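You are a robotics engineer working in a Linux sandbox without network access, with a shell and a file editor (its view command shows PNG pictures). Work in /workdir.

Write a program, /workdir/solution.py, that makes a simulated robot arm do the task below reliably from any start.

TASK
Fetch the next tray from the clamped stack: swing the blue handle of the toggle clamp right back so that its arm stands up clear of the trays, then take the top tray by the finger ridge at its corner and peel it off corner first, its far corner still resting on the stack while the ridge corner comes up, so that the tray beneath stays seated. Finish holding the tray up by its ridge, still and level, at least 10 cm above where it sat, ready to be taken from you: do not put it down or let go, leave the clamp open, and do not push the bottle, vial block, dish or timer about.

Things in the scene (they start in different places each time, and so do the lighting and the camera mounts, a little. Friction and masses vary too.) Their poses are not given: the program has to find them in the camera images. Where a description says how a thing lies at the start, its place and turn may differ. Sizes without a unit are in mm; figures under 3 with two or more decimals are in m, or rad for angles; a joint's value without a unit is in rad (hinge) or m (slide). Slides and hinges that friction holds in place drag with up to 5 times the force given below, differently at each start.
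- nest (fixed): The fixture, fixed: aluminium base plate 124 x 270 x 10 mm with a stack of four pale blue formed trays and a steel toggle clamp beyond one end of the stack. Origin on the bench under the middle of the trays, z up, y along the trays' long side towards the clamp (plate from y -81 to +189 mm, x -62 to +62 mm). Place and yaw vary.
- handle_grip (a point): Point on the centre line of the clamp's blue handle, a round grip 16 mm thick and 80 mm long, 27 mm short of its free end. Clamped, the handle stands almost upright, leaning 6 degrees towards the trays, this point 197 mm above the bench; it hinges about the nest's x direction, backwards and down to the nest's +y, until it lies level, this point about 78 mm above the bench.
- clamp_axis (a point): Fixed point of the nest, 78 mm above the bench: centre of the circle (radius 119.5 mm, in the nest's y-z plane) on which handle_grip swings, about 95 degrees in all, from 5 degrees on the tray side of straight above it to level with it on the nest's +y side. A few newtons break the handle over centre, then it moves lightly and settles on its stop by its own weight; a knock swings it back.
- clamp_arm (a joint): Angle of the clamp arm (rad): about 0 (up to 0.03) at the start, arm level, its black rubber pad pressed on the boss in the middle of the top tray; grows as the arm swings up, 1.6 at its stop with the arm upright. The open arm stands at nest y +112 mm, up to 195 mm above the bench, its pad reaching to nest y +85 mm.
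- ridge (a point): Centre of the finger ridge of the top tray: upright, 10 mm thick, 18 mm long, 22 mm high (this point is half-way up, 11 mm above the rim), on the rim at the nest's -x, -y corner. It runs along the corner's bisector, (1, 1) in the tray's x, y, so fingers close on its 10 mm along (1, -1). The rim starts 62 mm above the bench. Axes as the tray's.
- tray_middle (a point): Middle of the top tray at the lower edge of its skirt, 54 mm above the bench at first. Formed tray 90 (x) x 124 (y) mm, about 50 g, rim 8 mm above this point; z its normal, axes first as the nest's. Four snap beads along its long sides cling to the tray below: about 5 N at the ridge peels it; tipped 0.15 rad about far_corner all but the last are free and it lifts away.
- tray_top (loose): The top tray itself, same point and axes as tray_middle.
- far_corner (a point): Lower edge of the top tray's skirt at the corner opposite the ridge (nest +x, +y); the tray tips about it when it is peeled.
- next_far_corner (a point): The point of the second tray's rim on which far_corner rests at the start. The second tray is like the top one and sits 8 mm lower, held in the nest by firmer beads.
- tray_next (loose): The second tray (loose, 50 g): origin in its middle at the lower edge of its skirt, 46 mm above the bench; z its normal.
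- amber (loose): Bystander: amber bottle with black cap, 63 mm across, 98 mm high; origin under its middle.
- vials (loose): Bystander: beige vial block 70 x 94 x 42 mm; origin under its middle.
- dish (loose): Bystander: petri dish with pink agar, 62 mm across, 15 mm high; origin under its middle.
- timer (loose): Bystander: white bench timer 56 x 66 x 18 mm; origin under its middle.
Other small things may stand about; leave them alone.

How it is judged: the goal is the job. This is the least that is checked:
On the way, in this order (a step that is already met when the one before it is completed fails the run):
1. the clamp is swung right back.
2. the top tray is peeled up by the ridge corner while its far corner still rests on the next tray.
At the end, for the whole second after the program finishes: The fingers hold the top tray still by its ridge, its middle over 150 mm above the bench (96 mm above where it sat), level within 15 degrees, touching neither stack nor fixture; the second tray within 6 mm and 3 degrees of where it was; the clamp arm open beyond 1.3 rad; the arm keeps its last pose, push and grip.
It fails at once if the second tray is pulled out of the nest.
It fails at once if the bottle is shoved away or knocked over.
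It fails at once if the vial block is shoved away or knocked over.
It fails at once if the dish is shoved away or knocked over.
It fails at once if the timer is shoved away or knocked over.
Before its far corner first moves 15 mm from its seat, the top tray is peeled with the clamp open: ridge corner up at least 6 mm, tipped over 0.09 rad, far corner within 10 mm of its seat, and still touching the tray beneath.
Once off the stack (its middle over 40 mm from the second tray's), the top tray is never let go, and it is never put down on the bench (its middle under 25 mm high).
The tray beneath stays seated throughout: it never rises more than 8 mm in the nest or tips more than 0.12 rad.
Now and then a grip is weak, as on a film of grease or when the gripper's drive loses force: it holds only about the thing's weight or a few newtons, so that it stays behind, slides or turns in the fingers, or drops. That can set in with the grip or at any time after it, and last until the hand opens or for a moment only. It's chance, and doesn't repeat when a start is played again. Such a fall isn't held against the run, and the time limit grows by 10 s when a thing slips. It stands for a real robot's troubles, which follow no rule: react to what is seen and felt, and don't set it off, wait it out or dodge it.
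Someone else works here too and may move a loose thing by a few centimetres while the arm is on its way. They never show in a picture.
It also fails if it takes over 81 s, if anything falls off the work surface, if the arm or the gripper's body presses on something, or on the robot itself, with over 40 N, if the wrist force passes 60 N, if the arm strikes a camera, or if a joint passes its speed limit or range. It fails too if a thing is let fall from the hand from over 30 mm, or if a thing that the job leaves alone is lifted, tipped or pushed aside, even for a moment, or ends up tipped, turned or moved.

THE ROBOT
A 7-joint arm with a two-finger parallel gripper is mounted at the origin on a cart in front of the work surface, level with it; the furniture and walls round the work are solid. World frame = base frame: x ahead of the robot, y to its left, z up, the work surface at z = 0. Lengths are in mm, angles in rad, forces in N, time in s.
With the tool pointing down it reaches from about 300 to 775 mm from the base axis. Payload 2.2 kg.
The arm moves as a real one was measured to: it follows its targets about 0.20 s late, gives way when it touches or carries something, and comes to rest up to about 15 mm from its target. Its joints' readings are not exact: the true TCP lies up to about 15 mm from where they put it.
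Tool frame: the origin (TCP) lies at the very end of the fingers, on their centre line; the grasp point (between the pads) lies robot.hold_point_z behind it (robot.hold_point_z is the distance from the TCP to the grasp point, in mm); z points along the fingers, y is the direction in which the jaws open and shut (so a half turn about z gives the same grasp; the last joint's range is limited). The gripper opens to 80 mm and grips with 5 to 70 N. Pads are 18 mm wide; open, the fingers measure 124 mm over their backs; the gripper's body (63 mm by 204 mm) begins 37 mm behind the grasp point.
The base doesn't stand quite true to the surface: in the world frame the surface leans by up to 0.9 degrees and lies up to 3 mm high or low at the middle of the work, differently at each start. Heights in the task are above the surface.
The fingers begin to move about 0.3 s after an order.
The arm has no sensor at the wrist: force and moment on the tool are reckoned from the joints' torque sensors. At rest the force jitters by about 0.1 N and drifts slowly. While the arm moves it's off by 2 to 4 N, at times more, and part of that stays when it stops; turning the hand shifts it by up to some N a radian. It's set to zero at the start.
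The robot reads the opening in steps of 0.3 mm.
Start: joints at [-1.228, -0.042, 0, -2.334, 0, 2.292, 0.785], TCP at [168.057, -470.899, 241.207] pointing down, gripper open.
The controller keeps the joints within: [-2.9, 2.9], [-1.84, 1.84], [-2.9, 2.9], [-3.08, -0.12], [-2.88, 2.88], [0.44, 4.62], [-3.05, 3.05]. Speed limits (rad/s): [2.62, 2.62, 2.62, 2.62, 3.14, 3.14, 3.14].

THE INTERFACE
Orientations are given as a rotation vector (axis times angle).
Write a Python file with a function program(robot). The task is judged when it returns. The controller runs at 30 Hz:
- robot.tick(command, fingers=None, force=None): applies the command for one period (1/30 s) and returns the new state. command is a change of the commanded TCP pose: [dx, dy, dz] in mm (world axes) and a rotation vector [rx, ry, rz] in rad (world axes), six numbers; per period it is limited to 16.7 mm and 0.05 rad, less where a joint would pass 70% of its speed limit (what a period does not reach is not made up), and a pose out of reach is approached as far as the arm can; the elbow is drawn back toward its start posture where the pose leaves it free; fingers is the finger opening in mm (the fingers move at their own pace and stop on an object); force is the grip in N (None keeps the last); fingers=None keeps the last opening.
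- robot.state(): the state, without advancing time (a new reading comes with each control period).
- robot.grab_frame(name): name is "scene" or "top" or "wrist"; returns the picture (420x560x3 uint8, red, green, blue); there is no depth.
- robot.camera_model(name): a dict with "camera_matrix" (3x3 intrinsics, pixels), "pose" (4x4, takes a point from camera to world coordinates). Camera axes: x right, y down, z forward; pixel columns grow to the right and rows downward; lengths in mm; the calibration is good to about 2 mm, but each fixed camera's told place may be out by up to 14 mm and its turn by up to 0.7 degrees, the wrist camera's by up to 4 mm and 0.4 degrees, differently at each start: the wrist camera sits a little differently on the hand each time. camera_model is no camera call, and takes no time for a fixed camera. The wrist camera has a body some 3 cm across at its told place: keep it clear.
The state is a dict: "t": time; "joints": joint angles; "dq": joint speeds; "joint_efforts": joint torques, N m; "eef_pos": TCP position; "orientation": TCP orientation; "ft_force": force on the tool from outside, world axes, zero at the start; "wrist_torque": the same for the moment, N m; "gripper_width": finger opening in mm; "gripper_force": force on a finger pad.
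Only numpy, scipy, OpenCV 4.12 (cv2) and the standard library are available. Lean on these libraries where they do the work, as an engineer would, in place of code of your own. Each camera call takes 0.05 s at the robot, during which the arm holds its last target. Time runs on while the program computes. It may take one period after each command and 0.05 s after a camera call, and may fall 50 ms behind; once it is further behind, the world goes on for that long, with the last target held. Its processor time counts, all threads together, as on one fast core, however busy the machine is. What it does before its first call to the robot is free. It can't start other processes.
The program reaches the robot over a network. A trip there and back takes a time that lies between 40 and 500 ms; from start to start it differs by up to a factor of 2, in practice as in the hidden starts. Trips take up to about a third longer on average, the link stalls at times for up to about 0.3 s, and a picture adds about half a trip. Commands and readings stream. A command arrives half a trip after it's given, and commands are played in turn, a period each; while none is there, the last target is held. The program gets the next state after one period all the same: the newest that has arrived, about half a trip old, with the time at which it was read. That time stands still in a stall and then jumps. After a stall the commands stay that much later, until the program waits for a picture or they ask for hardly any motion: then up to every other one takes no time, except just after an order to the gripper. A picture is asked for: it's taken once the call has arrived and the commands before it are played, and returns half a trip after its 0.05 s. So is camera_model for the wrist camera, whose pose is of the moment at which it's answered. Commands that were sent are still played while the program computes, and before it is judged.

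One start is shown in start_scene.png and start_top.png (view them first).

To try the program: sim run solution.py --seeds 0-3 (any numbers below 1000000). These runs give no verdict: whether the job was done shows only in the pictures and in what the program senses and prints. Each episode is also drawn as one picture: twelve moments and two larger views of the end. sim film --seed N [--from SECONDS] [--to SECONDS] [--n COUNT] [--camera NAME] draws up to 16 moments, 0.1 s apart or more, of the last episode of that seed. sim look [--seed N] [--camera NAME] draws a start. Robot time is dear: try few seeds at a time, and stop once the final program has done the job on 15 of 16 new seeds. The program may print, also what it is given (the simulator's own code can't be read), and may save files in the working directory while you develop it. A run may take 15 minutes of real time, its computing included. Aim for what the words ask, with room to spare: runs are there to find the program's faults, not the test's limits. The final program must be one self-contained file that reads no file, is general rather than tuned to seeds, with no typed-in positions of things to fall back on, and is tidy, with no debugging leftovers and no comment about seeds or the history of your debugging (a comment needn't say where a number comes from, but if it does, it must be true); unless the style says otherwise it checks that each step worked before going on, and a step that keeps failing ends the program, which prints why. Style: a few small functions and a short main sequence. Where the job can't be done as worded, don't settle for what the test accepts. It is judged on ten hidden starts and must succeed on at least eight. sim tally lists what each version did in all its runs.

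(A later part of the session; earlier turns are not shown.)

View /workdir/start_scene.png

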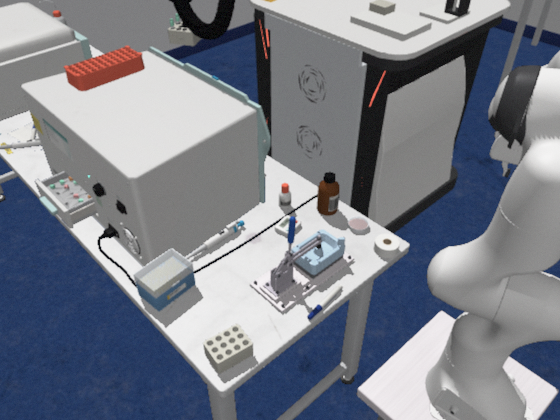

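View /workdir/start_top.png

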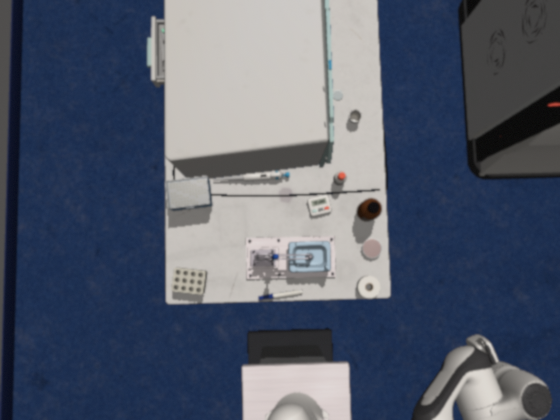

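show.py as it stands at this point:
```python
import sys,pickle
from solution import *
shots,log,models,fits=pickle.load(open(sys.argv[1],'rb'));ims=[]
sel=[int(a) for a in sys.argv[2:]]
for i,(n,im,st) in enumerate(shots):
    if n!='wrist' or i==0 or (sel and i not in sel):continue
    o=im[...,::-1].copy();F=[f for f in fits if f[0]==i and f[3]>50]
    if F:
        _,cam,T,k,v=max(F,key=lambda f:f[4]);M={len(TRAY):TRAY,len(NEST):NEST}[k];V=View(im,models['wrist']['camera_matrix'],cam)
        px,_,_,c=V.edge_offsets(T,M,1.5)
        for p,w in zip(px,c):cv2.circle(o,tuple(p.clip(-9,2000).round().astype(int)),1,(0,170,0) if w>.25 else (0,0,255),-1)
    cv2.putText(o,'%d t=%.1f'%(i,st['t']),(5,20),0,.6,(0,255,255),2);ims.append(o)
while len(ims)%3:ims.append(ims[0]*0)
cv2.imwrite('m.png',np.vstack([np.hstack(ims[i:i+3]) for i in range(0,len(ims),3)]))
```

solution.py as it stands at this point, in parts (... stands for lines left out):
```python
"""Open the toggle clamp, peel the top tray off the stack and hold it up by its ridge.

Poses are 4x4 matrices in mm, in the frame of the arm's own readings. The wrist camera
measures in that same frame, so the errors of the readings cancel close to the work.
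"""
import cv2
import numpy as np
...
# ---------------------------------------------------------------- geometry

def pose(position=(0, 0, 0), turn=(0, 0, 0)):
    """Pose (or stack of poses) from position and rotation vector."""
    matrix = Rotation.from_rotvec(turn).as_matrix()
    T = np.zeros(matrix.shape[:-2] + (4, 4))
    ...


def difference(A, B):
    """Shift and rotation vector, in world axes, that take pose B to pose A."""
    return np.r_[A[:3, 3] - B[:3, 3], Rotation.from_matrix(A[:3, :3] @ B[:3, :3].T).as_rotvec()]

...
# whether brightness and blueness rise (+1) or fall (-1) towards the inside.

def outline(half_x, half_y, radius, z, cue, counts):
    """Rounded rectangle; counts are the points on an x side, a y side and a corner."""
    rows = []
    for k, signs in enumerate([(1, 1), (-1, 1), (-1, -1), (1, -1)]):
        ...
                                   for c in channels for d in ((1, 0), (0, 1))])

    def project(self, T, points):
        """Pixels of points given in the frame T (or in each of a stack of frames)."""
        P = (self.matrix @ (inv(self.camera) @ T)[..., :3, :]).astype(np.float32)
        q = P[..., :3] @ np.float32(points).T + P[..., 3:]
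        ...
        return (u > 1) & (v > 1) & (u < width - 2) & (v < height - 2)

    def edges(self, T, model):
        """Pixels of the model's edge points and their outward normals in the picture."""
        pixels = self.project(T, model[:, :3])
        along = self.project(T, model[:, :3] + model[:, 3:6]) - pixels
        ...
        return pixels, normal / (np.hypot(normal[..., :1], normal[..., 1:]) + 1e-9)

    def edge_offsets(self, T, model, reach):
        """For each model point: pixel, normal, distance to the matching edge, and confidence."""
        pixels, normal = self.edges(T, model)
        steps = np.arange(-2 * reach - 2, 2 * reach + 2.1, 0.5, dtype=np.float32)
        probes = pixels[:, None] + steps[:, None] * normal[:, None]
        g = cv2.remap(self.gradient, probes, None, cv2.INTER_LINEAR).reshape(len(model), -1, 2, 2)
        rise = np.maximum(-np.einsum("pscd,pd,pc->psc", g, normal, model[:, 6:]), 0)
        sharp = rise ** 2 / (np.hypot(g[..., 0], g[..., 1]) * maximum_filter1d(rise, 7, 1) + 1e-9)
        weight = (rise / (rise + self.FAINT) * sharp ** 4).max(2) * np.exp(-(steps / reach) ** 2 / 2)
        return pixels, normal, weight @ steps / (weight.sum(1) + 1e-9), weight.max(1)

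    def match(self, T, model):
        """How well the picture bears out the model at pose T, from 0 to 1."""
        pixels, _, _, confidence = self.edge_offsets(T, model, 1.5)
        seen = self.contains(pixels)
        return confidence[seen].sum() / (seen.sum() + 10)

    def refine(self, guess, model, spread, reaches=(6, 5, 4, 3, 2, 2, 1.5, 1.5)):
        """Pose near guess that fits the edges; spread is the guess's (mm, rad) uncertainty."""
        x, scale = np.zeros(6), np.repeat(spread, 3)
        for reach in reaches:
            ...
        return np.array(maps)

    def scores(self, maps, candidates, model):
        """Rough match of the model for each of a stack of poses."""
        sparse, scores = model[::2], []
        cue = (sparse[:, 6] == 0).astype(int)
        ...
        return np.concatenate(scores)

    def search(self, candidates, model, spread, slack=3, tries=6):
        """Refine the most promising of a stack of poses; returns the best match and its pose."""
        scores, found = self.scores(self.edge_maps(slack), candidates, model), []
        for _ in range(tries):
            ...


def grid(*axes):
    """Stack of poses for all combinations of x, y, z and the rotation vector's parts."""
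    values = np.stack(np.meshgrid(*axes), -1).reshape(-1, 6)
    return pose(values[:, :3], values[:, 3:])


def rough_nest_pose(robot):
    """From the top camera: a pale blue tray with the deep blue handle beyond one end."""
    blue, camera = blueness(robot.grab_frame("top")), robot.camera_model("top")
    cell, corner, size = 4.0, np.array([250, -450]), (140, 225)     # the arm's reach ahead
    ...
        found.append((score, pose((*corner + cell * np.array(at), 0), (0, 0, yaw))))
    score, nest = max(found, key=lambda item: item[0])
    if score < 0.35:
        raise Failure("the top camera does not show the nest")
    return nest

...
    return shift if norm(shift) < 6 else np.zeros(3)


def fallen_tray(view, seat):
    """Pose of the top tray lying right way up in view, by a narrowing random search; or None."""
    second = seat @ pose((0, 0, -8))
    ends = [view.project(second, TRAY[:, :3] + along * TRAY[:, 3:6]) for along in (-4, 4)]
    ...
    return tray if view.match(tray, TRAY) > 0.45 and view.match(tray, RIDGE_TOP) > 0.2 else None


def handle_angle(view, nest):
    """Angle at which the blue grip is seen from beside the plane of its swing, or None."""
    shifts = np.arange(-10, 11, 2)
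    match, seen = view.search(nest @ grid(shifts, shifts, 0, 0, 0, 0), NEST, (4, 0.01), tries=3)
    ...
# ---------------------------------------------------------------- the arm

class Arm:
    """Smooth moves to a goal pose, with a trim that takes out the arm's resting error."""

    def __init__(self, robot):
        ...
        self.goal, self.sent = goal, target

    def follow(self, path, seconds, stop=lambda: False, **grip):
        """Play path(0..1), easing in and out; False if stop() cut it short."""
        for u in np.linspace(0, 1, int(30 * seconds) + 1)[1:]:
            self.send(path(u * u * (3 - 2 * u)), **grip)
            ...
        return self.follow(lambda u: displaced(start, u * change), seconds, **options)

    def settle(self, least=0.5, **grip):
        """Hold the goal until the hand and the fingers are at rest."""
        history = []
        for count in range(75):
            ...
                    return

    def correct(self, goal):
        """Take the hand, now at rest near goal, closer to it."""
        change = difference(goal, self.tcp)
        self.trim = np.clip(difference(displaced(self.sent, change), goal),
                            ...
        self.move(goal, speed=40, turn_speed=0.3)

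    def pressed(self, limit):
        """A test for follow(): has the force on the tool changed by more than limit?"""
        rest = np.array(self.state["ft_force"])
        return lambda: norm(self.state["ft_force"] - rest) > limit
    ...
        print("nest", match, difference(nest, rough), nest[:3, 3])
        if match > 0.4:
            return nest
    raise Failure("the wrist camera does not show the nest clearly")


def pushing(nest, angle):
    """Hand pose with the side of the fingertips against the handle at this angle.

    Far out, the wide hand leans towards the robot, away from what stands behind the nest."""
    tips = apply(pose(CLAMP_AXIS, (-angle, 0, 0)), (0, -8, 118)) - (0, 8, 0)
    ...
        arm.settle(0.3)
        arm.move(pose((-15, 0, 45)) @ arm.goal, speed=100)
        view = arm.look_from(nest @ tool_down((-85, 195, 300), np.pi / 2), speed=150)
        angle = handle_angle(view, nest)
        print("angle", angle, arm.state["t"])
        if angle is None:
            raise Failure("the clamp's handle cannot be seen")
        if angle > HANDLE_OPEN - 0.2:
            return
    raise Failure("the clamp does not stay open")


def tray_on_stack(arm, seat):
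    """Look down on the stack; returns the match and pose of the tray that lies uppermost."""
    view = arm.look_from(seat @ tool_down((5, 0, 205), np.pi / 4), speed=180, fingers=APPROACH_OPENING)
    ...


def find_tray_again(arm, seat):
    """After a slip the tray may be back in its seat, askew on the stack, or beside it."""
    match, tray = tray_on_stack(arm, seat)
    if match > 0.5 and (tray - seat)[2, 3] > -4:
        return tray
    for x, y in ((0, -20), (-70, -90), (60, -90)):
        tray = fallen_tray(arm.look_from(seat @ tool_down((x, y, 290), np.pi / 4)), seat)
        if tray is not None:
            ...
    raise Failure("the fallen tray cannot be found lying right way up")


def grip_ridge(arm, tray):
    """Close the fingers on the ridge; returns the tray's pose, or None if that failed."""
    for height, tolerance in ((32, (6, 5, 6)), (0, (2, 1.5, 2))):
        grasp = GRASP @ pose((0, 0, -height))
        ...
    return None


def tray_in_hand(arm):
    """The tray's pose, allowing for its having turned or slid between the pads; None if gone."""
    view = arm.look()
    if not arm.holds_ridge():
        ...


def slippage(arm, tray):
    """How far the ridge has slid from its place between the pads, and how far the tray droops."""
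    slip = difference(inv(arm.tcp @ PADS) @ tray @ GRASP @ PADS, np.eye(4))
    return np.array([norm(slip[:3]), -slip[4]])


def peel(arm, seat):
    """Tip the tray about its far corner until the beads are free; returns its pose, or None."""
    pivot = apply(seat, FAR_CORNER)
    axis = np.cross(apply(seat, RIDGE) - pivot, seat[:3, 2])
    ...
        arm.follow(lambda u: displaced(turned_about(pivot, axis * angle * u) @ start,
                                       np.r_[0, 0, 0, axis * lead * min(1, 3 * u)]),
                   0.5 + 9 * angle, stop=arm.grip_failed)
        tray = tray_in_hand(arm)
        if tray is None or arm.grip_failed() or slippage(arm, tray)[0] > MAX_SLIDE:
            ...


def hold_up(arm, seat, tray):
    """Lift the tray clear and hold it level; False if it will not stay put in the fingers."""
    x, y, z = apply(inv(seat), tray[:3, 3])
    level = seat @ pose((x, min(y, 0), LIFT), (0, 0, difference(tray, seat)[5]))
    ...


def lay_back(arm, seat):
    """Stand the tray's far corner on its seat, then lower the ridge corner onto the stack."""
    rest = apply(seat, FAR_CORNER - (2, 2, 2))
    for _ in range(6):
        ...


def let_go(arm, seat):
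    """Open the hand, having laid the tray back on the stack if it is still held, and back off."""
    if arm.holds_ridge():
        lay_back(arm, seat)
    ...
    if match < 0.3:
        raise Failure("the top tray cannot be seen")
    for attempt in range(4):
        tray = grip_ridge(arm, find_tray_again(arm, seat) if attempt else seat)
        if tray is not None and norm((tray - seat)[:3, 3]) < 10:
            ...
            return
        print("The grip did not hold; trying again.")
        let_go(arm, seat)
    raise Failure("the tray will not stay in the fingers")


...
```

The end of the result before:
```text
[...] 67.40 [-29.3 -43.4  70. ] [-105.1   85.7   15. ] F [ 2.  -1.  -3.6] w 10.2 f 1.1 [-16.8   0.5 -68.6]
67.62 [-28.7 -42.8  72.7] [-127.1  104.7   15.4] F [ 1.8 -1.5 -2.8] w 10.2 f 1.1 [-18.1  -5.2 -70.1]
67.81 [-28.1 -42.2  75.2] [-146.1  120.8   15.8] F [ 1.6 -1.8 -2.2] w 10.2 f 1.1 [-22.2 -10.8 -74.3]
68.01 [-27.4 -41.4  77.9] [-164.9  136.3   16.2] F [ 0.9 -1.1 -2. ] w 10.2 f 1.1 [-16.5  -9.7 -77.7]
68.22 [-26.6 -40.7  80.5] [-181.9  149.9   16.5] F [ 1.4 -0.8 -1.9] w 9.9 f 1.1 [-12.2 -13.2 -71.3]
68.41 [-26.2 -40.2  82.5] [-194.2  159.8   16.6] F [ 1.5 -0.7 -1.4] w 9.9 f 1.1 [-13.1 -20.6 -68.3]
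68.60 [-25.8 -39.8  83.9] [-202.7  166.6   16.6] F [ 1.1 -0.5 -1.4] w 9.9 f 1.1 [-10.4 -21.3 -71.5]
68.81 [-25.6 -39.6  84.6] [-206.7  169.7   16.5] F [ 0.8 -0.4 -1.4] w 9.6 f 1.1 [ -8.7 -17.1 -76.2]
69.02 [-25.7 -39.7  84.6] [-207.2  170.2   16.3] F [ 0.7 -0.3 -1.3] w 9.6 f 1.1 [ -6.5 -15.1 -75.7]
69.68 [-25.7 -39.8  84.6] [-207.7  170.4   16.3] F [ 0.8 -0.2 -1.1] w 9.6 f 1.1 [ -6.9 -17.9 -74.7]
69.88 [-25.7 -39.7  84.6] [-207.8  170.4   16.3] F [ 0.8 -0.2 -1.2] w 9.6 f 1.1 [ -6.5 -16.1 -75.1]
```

```bash
cd /workdir; cat > solution.py <<'E'
"""Open the toggle clamp, peel the top tray off the stack and hold it up by its ridge.

Poses are 4x4 matrices in mm, in the frame of the arm's own readings. The wrist camera
measures in that same frame, so the errors of the readings cancel close to the work.
"""
import cv2
import numpy as np
from scipy.ndimage import maximum_filter1d
from scipy.spatial.transform import Rotation

inv, norm = np.linalg.inv, np.linalg.norm

# In the nest's frame
SEAT = np.array([0, 0, 54.0])            # the top tray's middle while it is on the stack
CLAMP_AXIS = np.array([0, 114.5, 78.0])
HANDLE_SHUT, HANDLE_OPEN = np.radians([-5, 90])
# In the tray's frame
RIDGE = np.array([-34.0, -51.2, 19.0])
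FAR_CORNER = np.array([42.0, 59.0, 0.0])

PUSH_OPENING = 7                         # the round handle centres in the gap between the fingers
APPROACH_OPENING = 36
GRIP_N = 45
PEEL_ANGLE = 0.22
PEEL_LEAD = 0.04                         # the hand turns this much more, to keep the far corner down
LIFT = 122
MAX_SLIDE, MAX_DROOP = 7, 0.6            # a tray that slips further is laid back and gripped anew


class Failure(Exception):
    """A step that keeps failing; it ends the program."""


# ---------------------------------------------------------------- geometry

def pose(position=(0, 0, 0), turn=(0, 0, 0)):
    """Pose (or stack of poses) from position and rotation vector."""
    matrix = Rotation.from_rotvec(turn).as_matrix()
    T = np.zeros(matrix.shape[:-2] + (4, 4))
    T[..., :3, :3], T[..., :3, 3], T[..., 3, 3] = matrix, position, 1
    return T


def grid(*axes):
    """Stack of poses for all combinations of x, y, z and the rotation vector's parts."""
    values = np.stack(np.meshgrid(*axes), -1).reshape(-1, 6)
    return pose(values[:, :3], values[:, 3:])


def apply(T, points):
    return np.asarray(points) @ T[:3, :3].T + T[:3, 3]


def difference(A, B):
    """Shift and rotation vector, in world axes, that take pose B to pose A."""
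    return np.r_[A[:3, 3] - B[:3, 3], Rotation.from_matrix(A[:3, :3] @ B[:3, :3].T).as_rotvec()]


def displaced(T, change):
    """Pose T after a shift and a turn about its own origin, both in world axes."""
    return pose(T[:3, 3] + change[:3], change[3:]) @ pose(-T[:3, 3]) @ T


def turned_about(point, turn):
    return pose(point, turn) @ pose(-point)


def tool_down(position, yaw):
    return pose(position, (0, 0, yaw)) @ pose(turn=(np.pi, 0, 0))


def tilt(T):
    return np.arccos(np.clip(T[2, 2], -1, 1))


GRASP = tool_down(RIDGE + (0, 0, -6), np.pi / 4)   # TCP in the tray's frame, tips clear of the beads
PADS = pose((0, 0, -8.8))                          # middle of the pads in the tool frame


# ---------------------------------------------------------------- edge models
# A model has a row for each edge point: position, tangent (the inside lies to its left) and
# whether brightness and blueness rise (+1) or fall (-1) towards the inside.

def outline(half_x, half_y, radius, z, cue, counts):
    """Rounded rectangle; counts are the points on an x side, a y side and a corner."""
    core, rows = np.array([half_x, half_y]) - radius, []
    for k, signs in enumerate([(1, 1), (-1, 1), (-1, -1), (1, -1)]):
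        arc = [((k + (i + 0.5) / counts[2]) * np.pi / 2, 0) for i in range(counts[2])]
        side = [((k + 1) * np.pi / 2, 2 * core[k % 2] * (i + 0.5) / counts[k % 2])
                for i in range(counts[k % 2])]
        for angle, along in arc + side:
            c, s = np.cos(angle), np.sin(angle)
            xy = core * signs + (radius * c - along * s, radius * s + along * c)
            rows.append([*xy, z, -s, c, 0, *cue])
    return np.array(rows)


def placed(model, T):
    return np.c_[apply(T, model[:, :3]), model[:, 3:6] @ T[:3, :3].T, model[:, 6:]]


RIDGE_TOP = placed(outline(8.4, 4.5, 4, 11, (1, 1), (4, 0, 2)), pose(RIDGE, (0, 0, np.pi / 4)))
TRAY = np.vstack([outline(44.4, 61.6, 10, 6.3, (0, 1), (10, 14, 3)),    # outer edge
                  outline(33.9, 51.1, 19, 8, (-1, 0), (6, 12, 4)),      # pocket's lip
                  outline(23.4, 40.7, 11.7, -10, (1, 0), (4, 10, 3)),   # pocket's floor
                  outline(13, 13, 13, -11, (-1, 0), (0, 0, 4)),         # boss's foot
                  outline(9.2, 9.2, 9.2, 4, (1, 0), (0, 0, 3)),         # boss's top
                  RIDGE_TOP])
SCREWS = [placed(outline(3, 3, 3, 16, (-1, 0), (0, 0, 2)), pose((x, y, 0)))
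          for x in (-52.5, 52.5) for y in (-71, 91.5, 179)]
NEST = np.vstack([*SCREWS, placed(TRAY, pose(SEAT))])


# ---------------------------------------------------------------- vision

def blueness(image):
    red, blue = image[..., 0].astype(np.float32), image[..., 2].astype(np.float32)
    return (blue - red) / (blue + red + 15)


class View:
    """A picture with its camera's pose, and edge measures that shadows change little."""
    FAINT = np.float32([0.008, 0.006])    # gradients of brightness and blueness that count half

    def __init__(self, image, matrix, camera):
        self.matrix, self.camera = matrix, camera
        smooth = cv2.GaussianBlur(image.astype(np.float32), (0, 0), 0.9)
        self.blue = blueness(smooth)
        channels = np.log(cv2.cvtColor(smooth, cv2.COLOR_RGB2GRAY) + 15), self.blue
        self.gradient = cv2.merge([cv2.Sobel(c, -1, *d, scale=1 / 8)
                                   for c in channels for d in ((1, 0), (0, 1))])

    def project(self, T, points):
        """Pixels of points given in the frame T (or in each of a stack of frames)."""
        P = (self.matrix @ (inv(self.camera) @ T)[..., :3, :]).astype(np.float32)
        q = P[..., :3] @ np.float32(points).T + P[..., 3:]
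        return np.swapaxes(q[..., :2, :] / np.maximum(q[..., 2:, :], 1), -1, -2)

    def contains(self, pixels):
        height, width = self.blue.shape
        u, v = pixels[..., 0], pixels[..., 1]
        return (u > 1) & (v > 1) & (u < width - 2) & (v < height - 2)

    def edges(self, T, model):
        """Pixels of the model's edge points and their outward normals in the picture."""
        pixels = self.project(T, model[:, :3])
        along = self.project(T, model[:, :3] + model[:, 3:6]) - pixels
        normal = along[..., ::-1] * np.float32([-1, 1])
        return pixels, normal / (np.hypot(normal[..., :1], normal[..., 1:]) + 1e-9)

    def edge_offsets(self, T, model, reach):
        """For each model point: pixel, normal, distance to the matching edge, and confidence."""
        pixels, normal = self.edges(T, model)
        steps = np.arange(-2 * reach - 2, 2 * reach + 2.1, 0.5, dtype=np.float32)
        probes = pixels[:, None] + steps[:, None] * normal[:, None]
        g = cv2.remap(self.gradient, probes, None, cv2.INTER_LINEAR).reshape(len(model), -1, 2, 2)
        rise = np.maximum(-np.einsum("pscd,pd,pc->psc", g, normal, model[:, 6:]), 0)
        sharp = rise ** 2 / (np.hypot(g[..., 0], g[..., 1]) * maximum_filter1d(rise, 7, 1) + 1e-9)
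        weight = (rise / (rise + self.FAINT) * sharp ** 4).max(2) * np.exp(-(steps / reach) ** 2 / 2)
        return pixels, normal, weight @ steps / (weight.sum(1) + 1e-9), weight.max(1)

    def match(self, T, model):
        """How well the picture bears out the model at pose T, from 0 to 1."""
        pixels, _, _, confidence = self.edge_offsets(T, model, 1.5)
        seen = self.contains(pixels)
        return confidence[seen].sum() / (seen.sum() + 10)

    def refine(self, guess, model, spread, reaches=(6, 5, 4, 3, 2, 2, 1.5, 1.5)):
        """Pose near guess that fits the edges; spread is the guess's (mm, rad) uncertainty."""
        x, scale = np.zeros(6), np.repeat(spread, 3)
        for reach in reaches:
            T = guess @ pose(*np.split(x * scale, 2))
            pixels, normal, offset, confidence = self.edge_offsets(T, model, reach)
            nudged = guess @ pose(*np.hsplit((x + 0.05 * np.eye(6)) * scale, 2))
            J = ((self.project(nudged, model[:, :3]) - pixels) * normal).sum(2).T / 0.05
            weighted = J.T * confidence / reach
            x += np.linalg.solve(weighted @ J + np.eye(6), weighted @ offset - x)
        return guess @ pose(*np.split(x * scale, 2))

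    def edge_maps(self, slack):
        """Half-size maps, 16 directions for each cue, of edges that lie within slack pixels."""
        g = cv2.resize(self.gradient, None, fx=0.5, fy=0.5, interpolation=cv2.INTER_AREA)
        disc, maps = cv2.getStructuringElement(cv2.MORPH_ELLIPSE, (slack, slack)), []
        for cue, faint in enumerate(self.FAINT):
            size, angle = cv2.cartToPolar(g[..., 2 * cue], g[..., 2 * cue + 1])
            for direction in np.arange(16, dtype=np.float32) * np.pi / 8:
                hit = size / (size + faint) * np.maximum(np.cos(angle - direction), 0) ** 12
                maps.append(cv2.GaussianBlur(cv2.dilate(hit, disc), (0, 0), slack / 4))
        return np.array(maps)

    def scores(self, candidates, model, slack):
        """Rough match of the model for each of a stack of poses."""
        maps, sparse, scores = self.edge_maps(slack), model[::2], []
        cue = (sparse[:, 6] == 0).astype(int)
        flip = 8 * (sparse[np.arange(len(sparse)), 6 + cue] > 0)
        for batch in np.array_split(candidates, len(candidates) // 500 + 1):
            pixels, normal = self.edges(batch, sparse)
            seen = self.contains(pixels)
            u, v = np.moveaxis((pixels * seen[..., None] / 2).astype(int), -1, 0)
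            direction = np.rint(np.arctan2(normal[..., 1], normal[..., 0]) * 8 / np.pi).astype(int)
            hits = maps[16 * cue + (direction + flip) % 16, v, u]
            scores.append((hits * seen).sum(1) / (seen.sum(1) + 10))
        return np.concatenate(scores)

    def search(self, candidates, model, spread, slack=3, tries=6):
        """Refine the most promising of a stack of poses; returns the best match and its pose."""
        scores, found = self.scores(candidates, model, slack), []
        for _ in range(tries):
            best = candidates[scores.argmax()]
            T = self.refine(best, model, spread)
            found.append((self.match(T, model), T))
            scores[np.abs((candidates - best)[:, :3] * (60, 60, 60, 1)).max((1, 2)) < 4] = 0
        return max(found, key=lambda item: item[0])

    def shows_tray(self, T):
        return self.match(T, TRAY) > 0.4 and self.match(T, RIDGE_TOP) > 0.15


def rough_nest_pose(robot):
    """From the top camera: a pale blue tray with the deep blue handle beyond one end."""
    blue, camera = blueness(robot.grab_frame("top")), robot.camera_model("top")
    cell, corner, size = 4.0, np.array([250, -450]), (140, 225)     # the arm's reach ahead

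    def plan(z):
        to_world = [[cell, 0, corner[0]], [0, cell, corner[1]], [0, 0, z], [0, 0, 1]]
        H = camera["camera_matrix"] @ inv(camera["pose"])[:3] @ to_world
        return cv2.warpPerspective(blue, H, size, flags=cv2.INTER_LINEAR | cv2.WARP_INVERSE_MAP)

    trays = plan(58)
    spots = cv2.dilate(cv2.morphologyEx(plan(195), cv2.MORPH_TOPHAT, np.ones((9, 9))), None)
    y, x = cell * np.mgrid[-22:23, -22:23]
    found = []
    for yaw in np.radians(np.arange(-180, 180, 4)):
        c, s = np.cos(yaw), np.sin(yaw)
        outside = np.maximum(abs(c * x + s * y) - 45, abs(c * y - s * x) - 62)
        template = np.float32(outside < 0) + np.float32(abs(outside + 16) < 6)
        tray = cv2.matchTemplate(trays, cv2.GaussianBlur(template, (0, 0), 1), cv2.TM_CCOEFF_NORMED)
        handle = cv2.warpAffine(spots, np.c_[np.eye(2), np.array([s, -c]) * 105 / cell], size)
        _, score, _, at = cv2.minMaxLoc(np.pad(tray, 22) * np.sqrt(np.minimum(handle / 0.35, 1)))
        found.append((score, pose((*corner + cell * np.array(at), 0), (0, 0, yaw))))
    score, nest = max(found, key=lambda item: item[0])
    if score < 0.35:
        raise Failure("the top camera does not show the nest")
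    return nest


def mount_error(view):
    """Shift of the wrist camera from its told place, from the open fingertips seen against the
    blue floor. The view's camera pose is in the tool frame. Zero if they do not show clearly."""
    labels = cv2.connectedComponents(np.uint8(view.blue < 0.25))[1]
    to_pixels, planes, offsets = view.matrix @ inv(view.camera)[:3], [], []
    for side in (-1, 1):
        u, v = view.project(np.eye(4), [(0, 46 * side, -6)])[0].astype(int)
        finger = (labels == labels[v, u])[v - 80:]
        inner = np.flatnonzero(finger.any(0))[-1 if side < 0 else 0]
        tip = v - 80 + finger[:, np.clip(inner + 22 * side, 0, finger.shape[1] - 1)].argmax()
        for axis, pixel, point in ((0, inner - side / 2, (-7, 40 * side, -1.2, 1)),
                                   (1, tip - 0.5, (6.4, 45 * side, -1, 1))):
            plane = to_pixels[axis] - pixel * to_pixels[2]
            planes.append(plane[:3])
            offsets.append(plane @ point)
    shift = np.linalg.lstsq(planes, offsets, rcond=None)[0]
    return shift if norm(shift) < 6 else np.zeros(3)


def handle_angle(view, nest):
    """Angle at which the blue grip is seen from beside the plane of its swing, or None."""
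    shifts = np.arange(-10, 11, 2)
    match, seen = view.search(nest @ grid(shifts, shifts, 0, 0, 0, 0), NEST, (4, 0.01), tries=3)
    angles = np.radians(np.arange(-15, 110))
    frames = (seen if match > 0.2 else nest) @ pose(CLAMP_AXIS, np.outer(angles, (-1, 0, 0)))
    pixels = np.ascontiguousarray(view.project(frames, [(0, 0, r) for r in range(80, 140, 2)]))
    share = cv2.remap(np.float32(view.blue > 0.35), pixels, None, cv2.INTER_NEAREST).mean(1)
    return np.median(angles[share > 0.75]) if share.max() > 0.75 else None


def fallen_tray(view, seat):
    """Pose of the top tray lying right way up in view, by a narrowing random search; or None."""
    second = seat @ pose((0, 0, -8))                # its edges are blanked out
    ends = [view.project(second, TRAY[:, :3] + along * TRAY[:, 3:6]) for along in (-4, 4)]
    view.gradient = cv2.polylines(view.gradient, np.int32(np.rint(np.stack(ends, 1))), False, 0, 3)
    pale = np.float32((view.blue > np.median(view.blue) + 0.04) & (view.blue < 0.33))
    chance = np.float64(cv2.GaussianBlur(pale, (0, 0), 20)).ravel() ** 3 + 1e-12
    random, count = np.random.default_rng(0), 24000
    v, u = np.unravel_index(random.choice(chance.size, count, p=chance / chance.sum()), pale.shape)
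    rays = np.c_[u, v, np.ones(count)] @ (view.camera[:3, :3] @ inv(view.matrix)).T
    heights = seat[2, 3] + random.uniform(-45, 25, count)
    places = view.camera[:3, 3] + rays * ((heights - view.camera[2, 3]) / rays[:, 2])[:, None]
    poses = (pose(places, random.normal(0, (0.25, 0.25, 0), (count, 3)))
             @ pose(turn=random.uniform(-np.pi, np.pi, (count, 1)) * (0, 0, 1)))
    for slack, keep in ((11, 600), (9, 300), (7, 150), (5, 60)):
        best = poses[np.argsort(-view.scores(poses, TRAY, slack))[:keep]]
        jitter = random.normal(0, slack * np.array([0.3, 0.3, 0.7, 0.012, 0.012, 0.006]), (6000, 6))
        poses = np.repeat(best, 6000 // keep, 0) @ pose(jitter[:, :3], jitter[:, 3:])
    tray = view.search(poses, TRAY, (8, 0.08), tries=12)[1]
    both_ways = [view.refine(tray @ pose(turn=(0, 0, turn)), TRAY, (8, 0.08)) for turn in (0, np.pi)]
    tray = max(both_ways, key=lambda T: view.match(T, RIDGE_TOP))
    return tray if view.shows_tray(tray) else None


# ---------------------------------------------------------------- the arm

class Arm:
    """Smooth moves to a goal pose, with a trim that takes out the arm's resting error."""
    MAX_TRIM = np.repeat([20, 0.06], 3)

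    def __init__(self, robot):
        self.robot, self.state = robot, robot.state()
        self.goal = self.sent = self.tcp
        self.trim = np.zeros(6)
        camera = robot.camera_model("wrist")
        self.matrix, told = camera["camera_matrix"], inv(self.tcp) @ camera["pose"]
        self.mount = pose(mount_error(View(robot.grab_frame("wrist"), self.matrix, told))) @ told

    @property
    def tcp(self):
        return pose(self.state["eef_pos"], self.state["orientation"])

    def send(self, goal, **grip):
        target = displaced(goal, self.trim)
        self.state = self.robot.tick(difference(target, self.sent), **grip)
        self.goal, self.sent = goal, target

    def follow(self, path, seconds, stop=lambda: False, **grip):
        """Play path(0..1), easing in and out; False if stop() cut it short."""
        for u in np.linspace(0, 1, int(30 * seconds) + 1)[1:]:
            self.send(path(u * u * (3 - 2 * u)), **grip)
            if stop():
                return False
        return True

    def move(self, goal, speed=250, turn_speed=0.8, **options):
        start, change = self.goal, difference(goal, self.goal)
        seconds = max(0.4, norm(change[:3]) / speed, norm(change[3:]) / turn_speed)
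        return self.follow(lambda u: displaced(start, u * change), seconds, **options)

    def settle(self, least=0.5, **grip):
        """Hold the goal until the hand and the fingers are at rest."""
        history = []
        for count in range(75):
            self.send(self.goal, **grip)
            now = self.state["t"]
            history.append((now, self.tcp, self.state["gripper_width"]))
            earlier = [entry for entry in history if entry[0] < now - 0.12]
            if earlier and min(count / 30, now - history[0][0]) > least:
                moved = difference(self.tcp, earlier[-1][1])
                if (norm(moved[:3]) < 0.25 and norm(moved[3:]) < 0.002
                        and abs(self.state["gripper_width"] - earlier[-1][2]) < 0.5):
                    return

    def correct(self, goal):
        """Take the hand, now at rest near goal, closer to it."""
        change = difference(goal, self.tcp)
        trim = difference(displaced(self.sent, change), goal)
        self.trim, self.goal = np.clip(trim, -self.MAX_TRIM, self.MAX_TRIM), self.tcp
        self.move(goal, speed=40, turn_speed=0.3)

    def look(self):
        self.settle()
        image = self.robot.grab_frame("wrist")
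        self.state = self.robot.state()
        return View(image, self.matrix, self.tcp @ self.mount)

    def look_from(self, goal, **options):
        """Go to a pose in free space and look; motion the controller cut short is written off."""
        self.move(goal, **options)
        view = self.look()
        error = difference(self.tcp, goal)
        if norm(error[:3]) > 15 or norm(error[3:]) > 0.08:
            self.goal, self.sent = self.tcp, displaced(self.tcp, self.trim)
        return view

    def pressed(self, limit):
        """A test for follow(): has the force on the tool changed by more than limit?"""
        rest = np.array(self.state["ft_force"])
        return lambda: norm(self.state["ft_force"] - rest) > limit

    def holds_ridge(self):
        return 7.5 < self.state["gripper_width"] < 13.5

    def grip_failed(self):
        return not self.holds_ridge() or self.state["gripper_force"] < GRIP_N / 2


# ---------------------------------------------------------------- the clamp

def find_nest(arm):
    rough = rough_nest_pose(arm.robot)
    survey = rough @ tool_down((20, 45, 310), 0)
    start, change = arm.goal, difference(survey, arm.goal)
    bow = np.array([0, -160, 280, 0, 0, 0])         # up and round the robot's base
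    arm.follow(lambda u: displaced(start, u * change + u * (1 - u) * bow), 3.2)
    shifts = np.arange(-36, 37, 3)
    candidates = rough @ grid(shifts, shifts, [-4, 8], 0, 0, np.arange(-0.15, 0.16, 0.025))
    for offset in (0, -25, 25):
        view = arm.look_from(pose(offset * rough[:3, 1]) @ survey)
        match, nest = view.search(candidates, NEST, (8, 0.02))
        if match > 0.4:
            return nest
    raise Failure("the wrist camera does not show the nest clearly")


def pushing(nest, angle):
    """Hand pose with the side of the fingertips against the handle at this angle.
    Far out, the wide hand leans towards the robot, away from what stands behind the nest."""
    tips = apply(pose(CLAMP_AXIS, (-angle, 0, 0)), (0, -8, 118)) - (0, 8, 0)
    lean = np.interp(apply(nest, tips)[0], (590, 650), (0, 0.35))
    return nest @ pose(tips, (0, -lean, 0)) @ tool_down((0, 0, 0), np.pi / 2)


def open_clamp(arm, nest):
    """Push the handle along its arc onto its stop, and see that it stays there."""
    angle = HANDLE_SHUT
    for _ in range(3):
        first = angle - 0.2
        ready = pushing(nest, first)
        arm.move(pose((0, 0, 260 - ready[2, 3])) @ ready, turn_speed=1.0, fingers=PUSH_OPENING)
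        arm.move(ready, speed=90)
        arm.settle()
        arm.correct(ready)
        arm.follow(lambda u: pushing(nest, first + u * (HANDLE_OPEN - first)), 4.5, arm.pressed(15))
        arm.settle(0.3)
        arm.move(pose((-15, 0, 45)) @ arm.goal, speed=100)
        view = arm.look_from(nest @ tool_down((-85, 195, 300), np.pi / 2), speed=150)
        angle = handle_angle(view, nest)
        if angle is None:
            raise Failure("the clamp's handle cannot be seen")
        if angle > HANDLE_OPEN - 0.15:
            return
    raise Failure("the clamp does not stay open")


# ---------------------------------------------------------------- the tray

def tray_on_stack(arm, seat, aside=0):
    """Pose of the tray that lies uppermost and squarely on the stack, or None."""
    above = seat @ tool_down((5 - aside, -aside, 205), np.pi / 4)
    view = arm.look_from(above, speed=180, fingers=APPROACH_OPENING)
    shifts = np.arange(-12, 13, 3)
    nearby = seat @ grid(shifts, shifts, [-8, 0, 8], 0, 0, np.arange(-0.12, 0.13, 0.04))
    tray = view.search(nearby, TRAY, (6, 0.03))[1]
    return tray if view.shows_tray(tray) else None


def find_seat(arm, nest):
    for aside in (0, 15, -15):
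        seat = tray_on_stack(arm, nest @ pose(SEAT), aside)
        if seat is not None:
            return seat
    raise Failure("the top tray cannot be seen on the stack")


def find_tray_again(arm, seat):
    """After a slip the tray may be back in its seat, askew on the stack, or beside it."""
    tray = tray_on_stack(arm, seat)
    if tray is not None and tray[2, 3] > seat[2, 3] - 4:      # else it is the second tray
        return tray
    for x, y in ((0, -20), (-70, -90), (60, -90)):
        tray = fallen_tray(arm.look_from(seat @ tool_down((x, y, 290), np.pi / 4)), seat)
        if tray is not None and tilt(tray) < 0.7:
            return tray
    raise Failure("the tray has fallen and does not lie so that its ridge can be taken")


def align(arm, tray, grasp, tolerance):
    """Bring the hand to a pose in the tray's frame by sight; returns the tray's pose, or None."""
    for _ in range(5):
        view = arm.look()
        tray = view.refine(tray, TRAY, (2.5, 0.01), (10, 8, 6, 4, 3, 2, 2, 1.5))
        if view.match(tray, TRAY) < 0.25:
            return None
        error = difference(inv(tray @ grasp) @ arm.tcp, np.eye(4))
        if (abs(error[:3]) < tolerance).all() and norm(error[3:]) < 0.04:
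            return tray
        arm.correct(tray @ grasp)
    return None


def grip_ridge(arm, tray):
    """Close the fingers on the ridge; returns the tray's pose, or None if that failed."""
    for height, speed, tolerance in ((32, 110, (6, 5, 6)), (0, 40, (2, 1.5, 2))):
        grasp = GRASP @ pose((0, 0, -height))
        if not arm.move(tray @ grasp, speed, stop=arm.pressed(15)):
            return None
        tray = align(arm, tray, grasp, tolerance)
        if tray is None:
            return None
    for _ in range(2):
        arm.settle(0.9, fingers=0, force=GRIP_N)
        if not arm.grip_failed():
            return tray
        arm.settle(0.9, fingers=APPROACH_OPENING)
    return None


def tray_in_hand(arm):
    """The tray's pose, allowing for its having turned or slid between the pads; None if gone."""
    slips = grid(np.arange(-12.5, 13, 2.5), 0, np.arange(-5, 21, 2.5), 0, np.arange(-1.5, 0.5, 0.04), 0)
    for _ in range(3):
        view = arm.look()
        if not arm.holds_ridge():
            return None
        candidates = arm.tcp @ PADS @ slips @ inv(GRASP @ PADS)
        match, tray = view.search(candidates, TRAY, (2, 0.03), slack=5)
        if match > 0.25:
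            return tray
    if arm.state["gripper_force"] < 0.3:
        return None
    raise Failure("the fingers hold something, but the tray cannot be made out")


def slippage(arm, tray):
    """How far the ridge has slid from its place between the pads, and how far the tray droops."""
    slip = difference(inv(arm.tcp @ PADS) @ tray @ GRASP @ PADS, np.eye(4))
    return np.array([norm(slip[:3]), -slip[4]])


def peel(arm, seat):
    """Tip the tray about its far corner until the beads are free; returns its pose, or None."""
    pivot = apply(seat, FAR_CORNER)
    axis = np.cross(apply(seat, RIDGE) - pivot, seat[:3, 2])
    axis /= norm(axis)
    angle, lead = PEEL_ANGLE, PEEL_LEAD
    for _ in range(3):
        start = arm.goal
        arm.follow(lambda u: displaced(turned_about(pivot, axis * angle * u) @ start,
                                       np.r_[0, 0, 0, axis * lead * min(1, 3 * u)]),
                   0.5 + 9 * angle, stop=arm.grip_failed)
        tray = tray_in_hand(arm)
        if tray is None or arm.grip_failed() or slippage(arm, tray)[0] > MAX_SLIDE:
            return None
        tipped = tilt(inv(seat) @ tray)
        if tipped > 0.15:
            return tray
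        angle, lead = PEEL_ANGLE - tipped, 0
    return None


def hold_up(arm, seat, tray):
    """Lift the tray clear and hold it level; False if it will not stay put in the fingers."""
    x, y, z = apply(inv(seat), tray[:3, 3])
    level = seat @ pose((x, min(y, 0), LIFT), (0, 0, difference(tray, seat)[5]))
    last = slippage(arm, tray)
    allowed_droop = last[1] + 0.06                  # little while it is still just over the stack
    arm.move(pose((0, 0, 22 - min(z, 0))) @ arm.goal, speed=35, stop=arm.grip_failed)
    for _ in range(6):
        tray = tray_in_hand(arm)
        if tray is None or arm.grip_failed():
            return False
        slip = slippage(arm, tray)
        if slip[0] > MAX_SLIDE or slip[1] > allowed_droop:
            return False
        steady = (abs(slip - last) < (1.5, 0.05)).all()
        if steady and tilt(inv(seat) @ tray) < 0.1 and tray[2, 3] > level[2, 3] - 12:
            return True
        last, allowed_droop = slip, MAX_DROOP
        arm.move(displaced(arm.goal, difference(level @ inv(tray) @ arm.tcp, arm.tcp)),
                 speed=70, turn_speed=0.4, stop=arm.grip_failed)
    return False


def lay_back(arm, seat):
    """Stand the tray's far corner on its seat, then lower the ridge corner onto the stack."""
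    rest = apply(seat, FAR_CORNER - (2, 2, 2))
    for _ in range(7):
        tray = tray_in_hand(arm)
        if tray is None:
            return
        corner = apply(tray, FAR_CORNER)
        shift = rest - corner
        if norm(shift[:2]) > 9:                     # go across above the stack, rising first if low
            shift[2] += 22
            if shift[2] > 12:
                shift[:2] = 0
        elif shift[2] > -10:
            break
        else:
            shift[2] += 5
        arm.move(pose(shift) @ arm.goal, speed=55, stop=arm.pressed(10))
    else:
        raise Failure("the slipping tray cannot be brought back over its seat")
    start, pads = arm.goal, (arm.tcp @ PADS)[:3, 3]
    swing, turn = difference(seat, tray)[3:], difference(seat @ GRASP, arm.tcp)[3:]

    def lowering(u):
        arc = apply(turned_about(corner, u * swing), pads) - pads
        return displaced(start, np.r_[arc + min(1, 3 * u) * (rest - corner), u * turn])

    if norm(swing) > 0.05:
        arm.follow(lowering, 1 + 3 * norm(swing), stop=arm.pressed(15))
        arm.settle(0.3)


def let_go(arm, seat):
    """Open the hand, having laid the tray back on the stack if it is still held, and back off."""
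    if arm.holds_ridge():
        lay_back(arm, seat)
    arm.settle(0.9, fingers=APPROACH_OPENING)
    arm.move(pose((0, 0, 50)) @ arm.goal, speed=80)


def fetch_tray(arm, seat):
    for attempt in range(4):
        tray = grip_ridge(arm, find_tray_again(arm, seat) if attempt else seat)
        if tray is not None and norm((tray - seat)[:3, 3]) < 10:
            tray = peel(arm, tray)
        if tray is not None and hold_up(arm, seat, tray):
            return
        print("The grip on the ridge failed; letting go to take it anew.")
        let_go(arm, seat)
    raise Failure("the tray will not stay in the fingers")


def program(robot):
    try:
        arm = Arm(robot)
        nest = find_nest(arm)
        open_clamp(arm, nest)
        fetch_tray(arm, find_seat(arm, nest))
        print("The clamp is open and the tray is held up, level.")
    except Failure as failure:
        print("Stopped:", failure)
E
cat >> rec.py <<'E'
np.set_printoptions(precision=3,suppress=True,linewidth=200)
def _wrap(name,fn):
    f=globals()[name]
    def g(*a,**k):
        r=f(*a,**k);print('%.1f'%_R.state()['t'],name,'None' if r is None else fn(r,*a),'m %.2f'%max([x[4] for x in _fits if x[0]==len(_R.shots)-1 and x[3]>50] or [0]));return r
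    globals()[name]=g
_S={}
def _seat(r,*a): _S['s']=r;return r[:3,3]
def _rel(T): T=inv(_S['s'])@T;return 'mid',T[:3,3].round(1),'far',(apply(T,FAR_CORNER)-FAR_CORNER).round(1),'tilt %.3f'%tilt(T)
_wrap('find_nest',lambda r,*a:r[:3,3]);_wrap('handle_angle',lambda r,*a:round(r,3));_wrap('find_seat',_seat)
_wrap('tray_on_stack',lambda r,arm,s,*a:(difference(r,s),'ridge %.2f'%_fits[-1][4]));_wrap('fallen_tray',lambda r,*a:_rel(r))
def _grip(r,arm,*a):
    if not _S.get('g'): _S['s']=r;_S['g']=1
    return slippage(arm,r),arm.state['gripper_force']
_wrap('grip_ridge',_grip)
_wrap('tray_in_hand',lambda r,arm:' '.join(map(str,(slippage(arm,r),*_rel(r),'f %.1f'%arm.state['gripper_force']))))
_wrap('lay_back',lambda *a:'')
E
cat > droop.py <<'E'
_hold=hold_up;_n=[0]
def hold_up(arm,seat,tray):
    _n[0]+=1
    if _n[0]>1:return _hold(arm,seat,tray)
    lay_back(arm,seat);arm.settle(.5,fingers=0,force=5)
    g=arm.goal;D=.62
    arm.follow(lambda u:g@PADS@pose(turn=(0,D*u,0))@inv(PADS),2.5);arm.settle(.8,fingers=0,force=45)
    tray=tray_in_hand(arm);tray=peel(arm,tray)
    print('LEVEL',_hold(arm,seat,tray))
    arm.move(arm.goal@PADS@pose(turn=(0,-D,0))@inv(PADS),turn_speed=.4)
    return False
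E
cat solution.py rec.py droop.py > devA.py; sim run devA.py --seeds 21 | tee outA.txt; python3 show.py $(grep -o 'd/r_.*pkl' outA.txt) 9 10 12 13 14 15 16 17 18
```

View /workdir/m.png

```text
seed 21: ran (67.31 s, 2.05 s of it while the program computed)
  peaks (forces smoothed over 0.04 s; joint_speed as a share of its limit): {'wrist_N': 12.1, 'joint_speed': 0.55}
  printed:
    5.2 find_nest [487.797 -82.024   5.822] m 0.65
    16.6 handle_angle 1.553 m 0.36
    18.9 tray_on_stack (array([ 1.666, -0.344,  0.768,  0.002,  0.006, -0.002]), 'ridge 0.53') m 0.74
    18.9 find_seat [488.944 -80.975  60.569] m 0.74
    23.9 grip_ridge (array([ 0.967, -0.003]), 44.86019968986511) m 0.63
    27.3 tray_in_hand [ 1.218 -0.025] mid [ 1.3  3.1 13.9] far [-0.4  2.4 -0.9] tilt 0.205 f 45.0 m 0.62
    28.2 tray_in_hand [ 1.196 -0.023] mid [ 1.4  3.  13.9] far [-0.4  2.4 -1. ] tilt 0.207 f 45.0 m 0.62
    30.2 lay_back None m 0.62
    35.6 tray_in_hand [ 1.409 -0.236] mid [-2.5 -9.1 50.1] far [-19.7 -24.9 102.7] tilt 0.830 f 45.0 m 0.33
    39.0 tray_in_hand [ 1.313 -0.235] mid [ -6.1 -13.6  59.7] far [-14.7 -21.5  98.8] tilt 0.593 f 45.0 m 0.41
    40.8 tray_in_hand [ 1.372 -0.235] mid [ -6.8 -14.5  84.3] far [-15.4 -22.4 123.3] tilt 0.592 f 45.0 m 0.41
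    43.7 tray_in_hand [ 1.091 -0.267] mid [ -9.4 -15.2 116.3] far [ -8.6 -15.8 117.5] tilt 0.022 f 45.0 m 0.42
    LEVEL True
    The grip on the ridge failed; letting go to take it anew.
    47.1 tray_in_hand [ 1.566 -0.238] mid [-24.  -35.8  81.7] far [-32.9 -47.5  38.1] tilt 0.651 f 45.0 m 0.57
    49.2 tray_in_hand [ 1.558 -0.236] mid [ 9.3  6.6 66. ] far [ 1.  -4.4 23.5] tilt 0.630 f 45.0 m 0.56
    50.5 tray_in_hand [ 1.547 -0.238] mid [ 6.9  5.8 45.7] far [-1.8 -5.6  2.4] tilt 0.645 f 45.0 m 0.56
    53.8 lay_back None m 0.56
    57.2 tray_on_stack (array([ 6.859, -5.694, 13.263, -0.003, -0.07 ,  0.093]), 'ridge 0.52') m 0.64
    62.0 grip_ridge (array([ 1.083, -0.005]), 44.953996539115906) m 0.57
    63.6 tray_in_hand [ 0.852 -0.003] mid [14.3 -1.  29.7] far [ 8.5  2.5 35.3] tilt 0.104 f 45.0 m 0.58
    65.9 tray_in_hand [1.189 0.01 ] mid [  7.5  -2.  120.2] far [  1.8   1.7 119.6] tilt 0.010 f 45.0 m 0.59
    The clamp is open and the tray is held up, level.
    d/r_2206572.pkl
seed 21 drawn, picture: /workdir/pics/film_35_21.png
1 run
```

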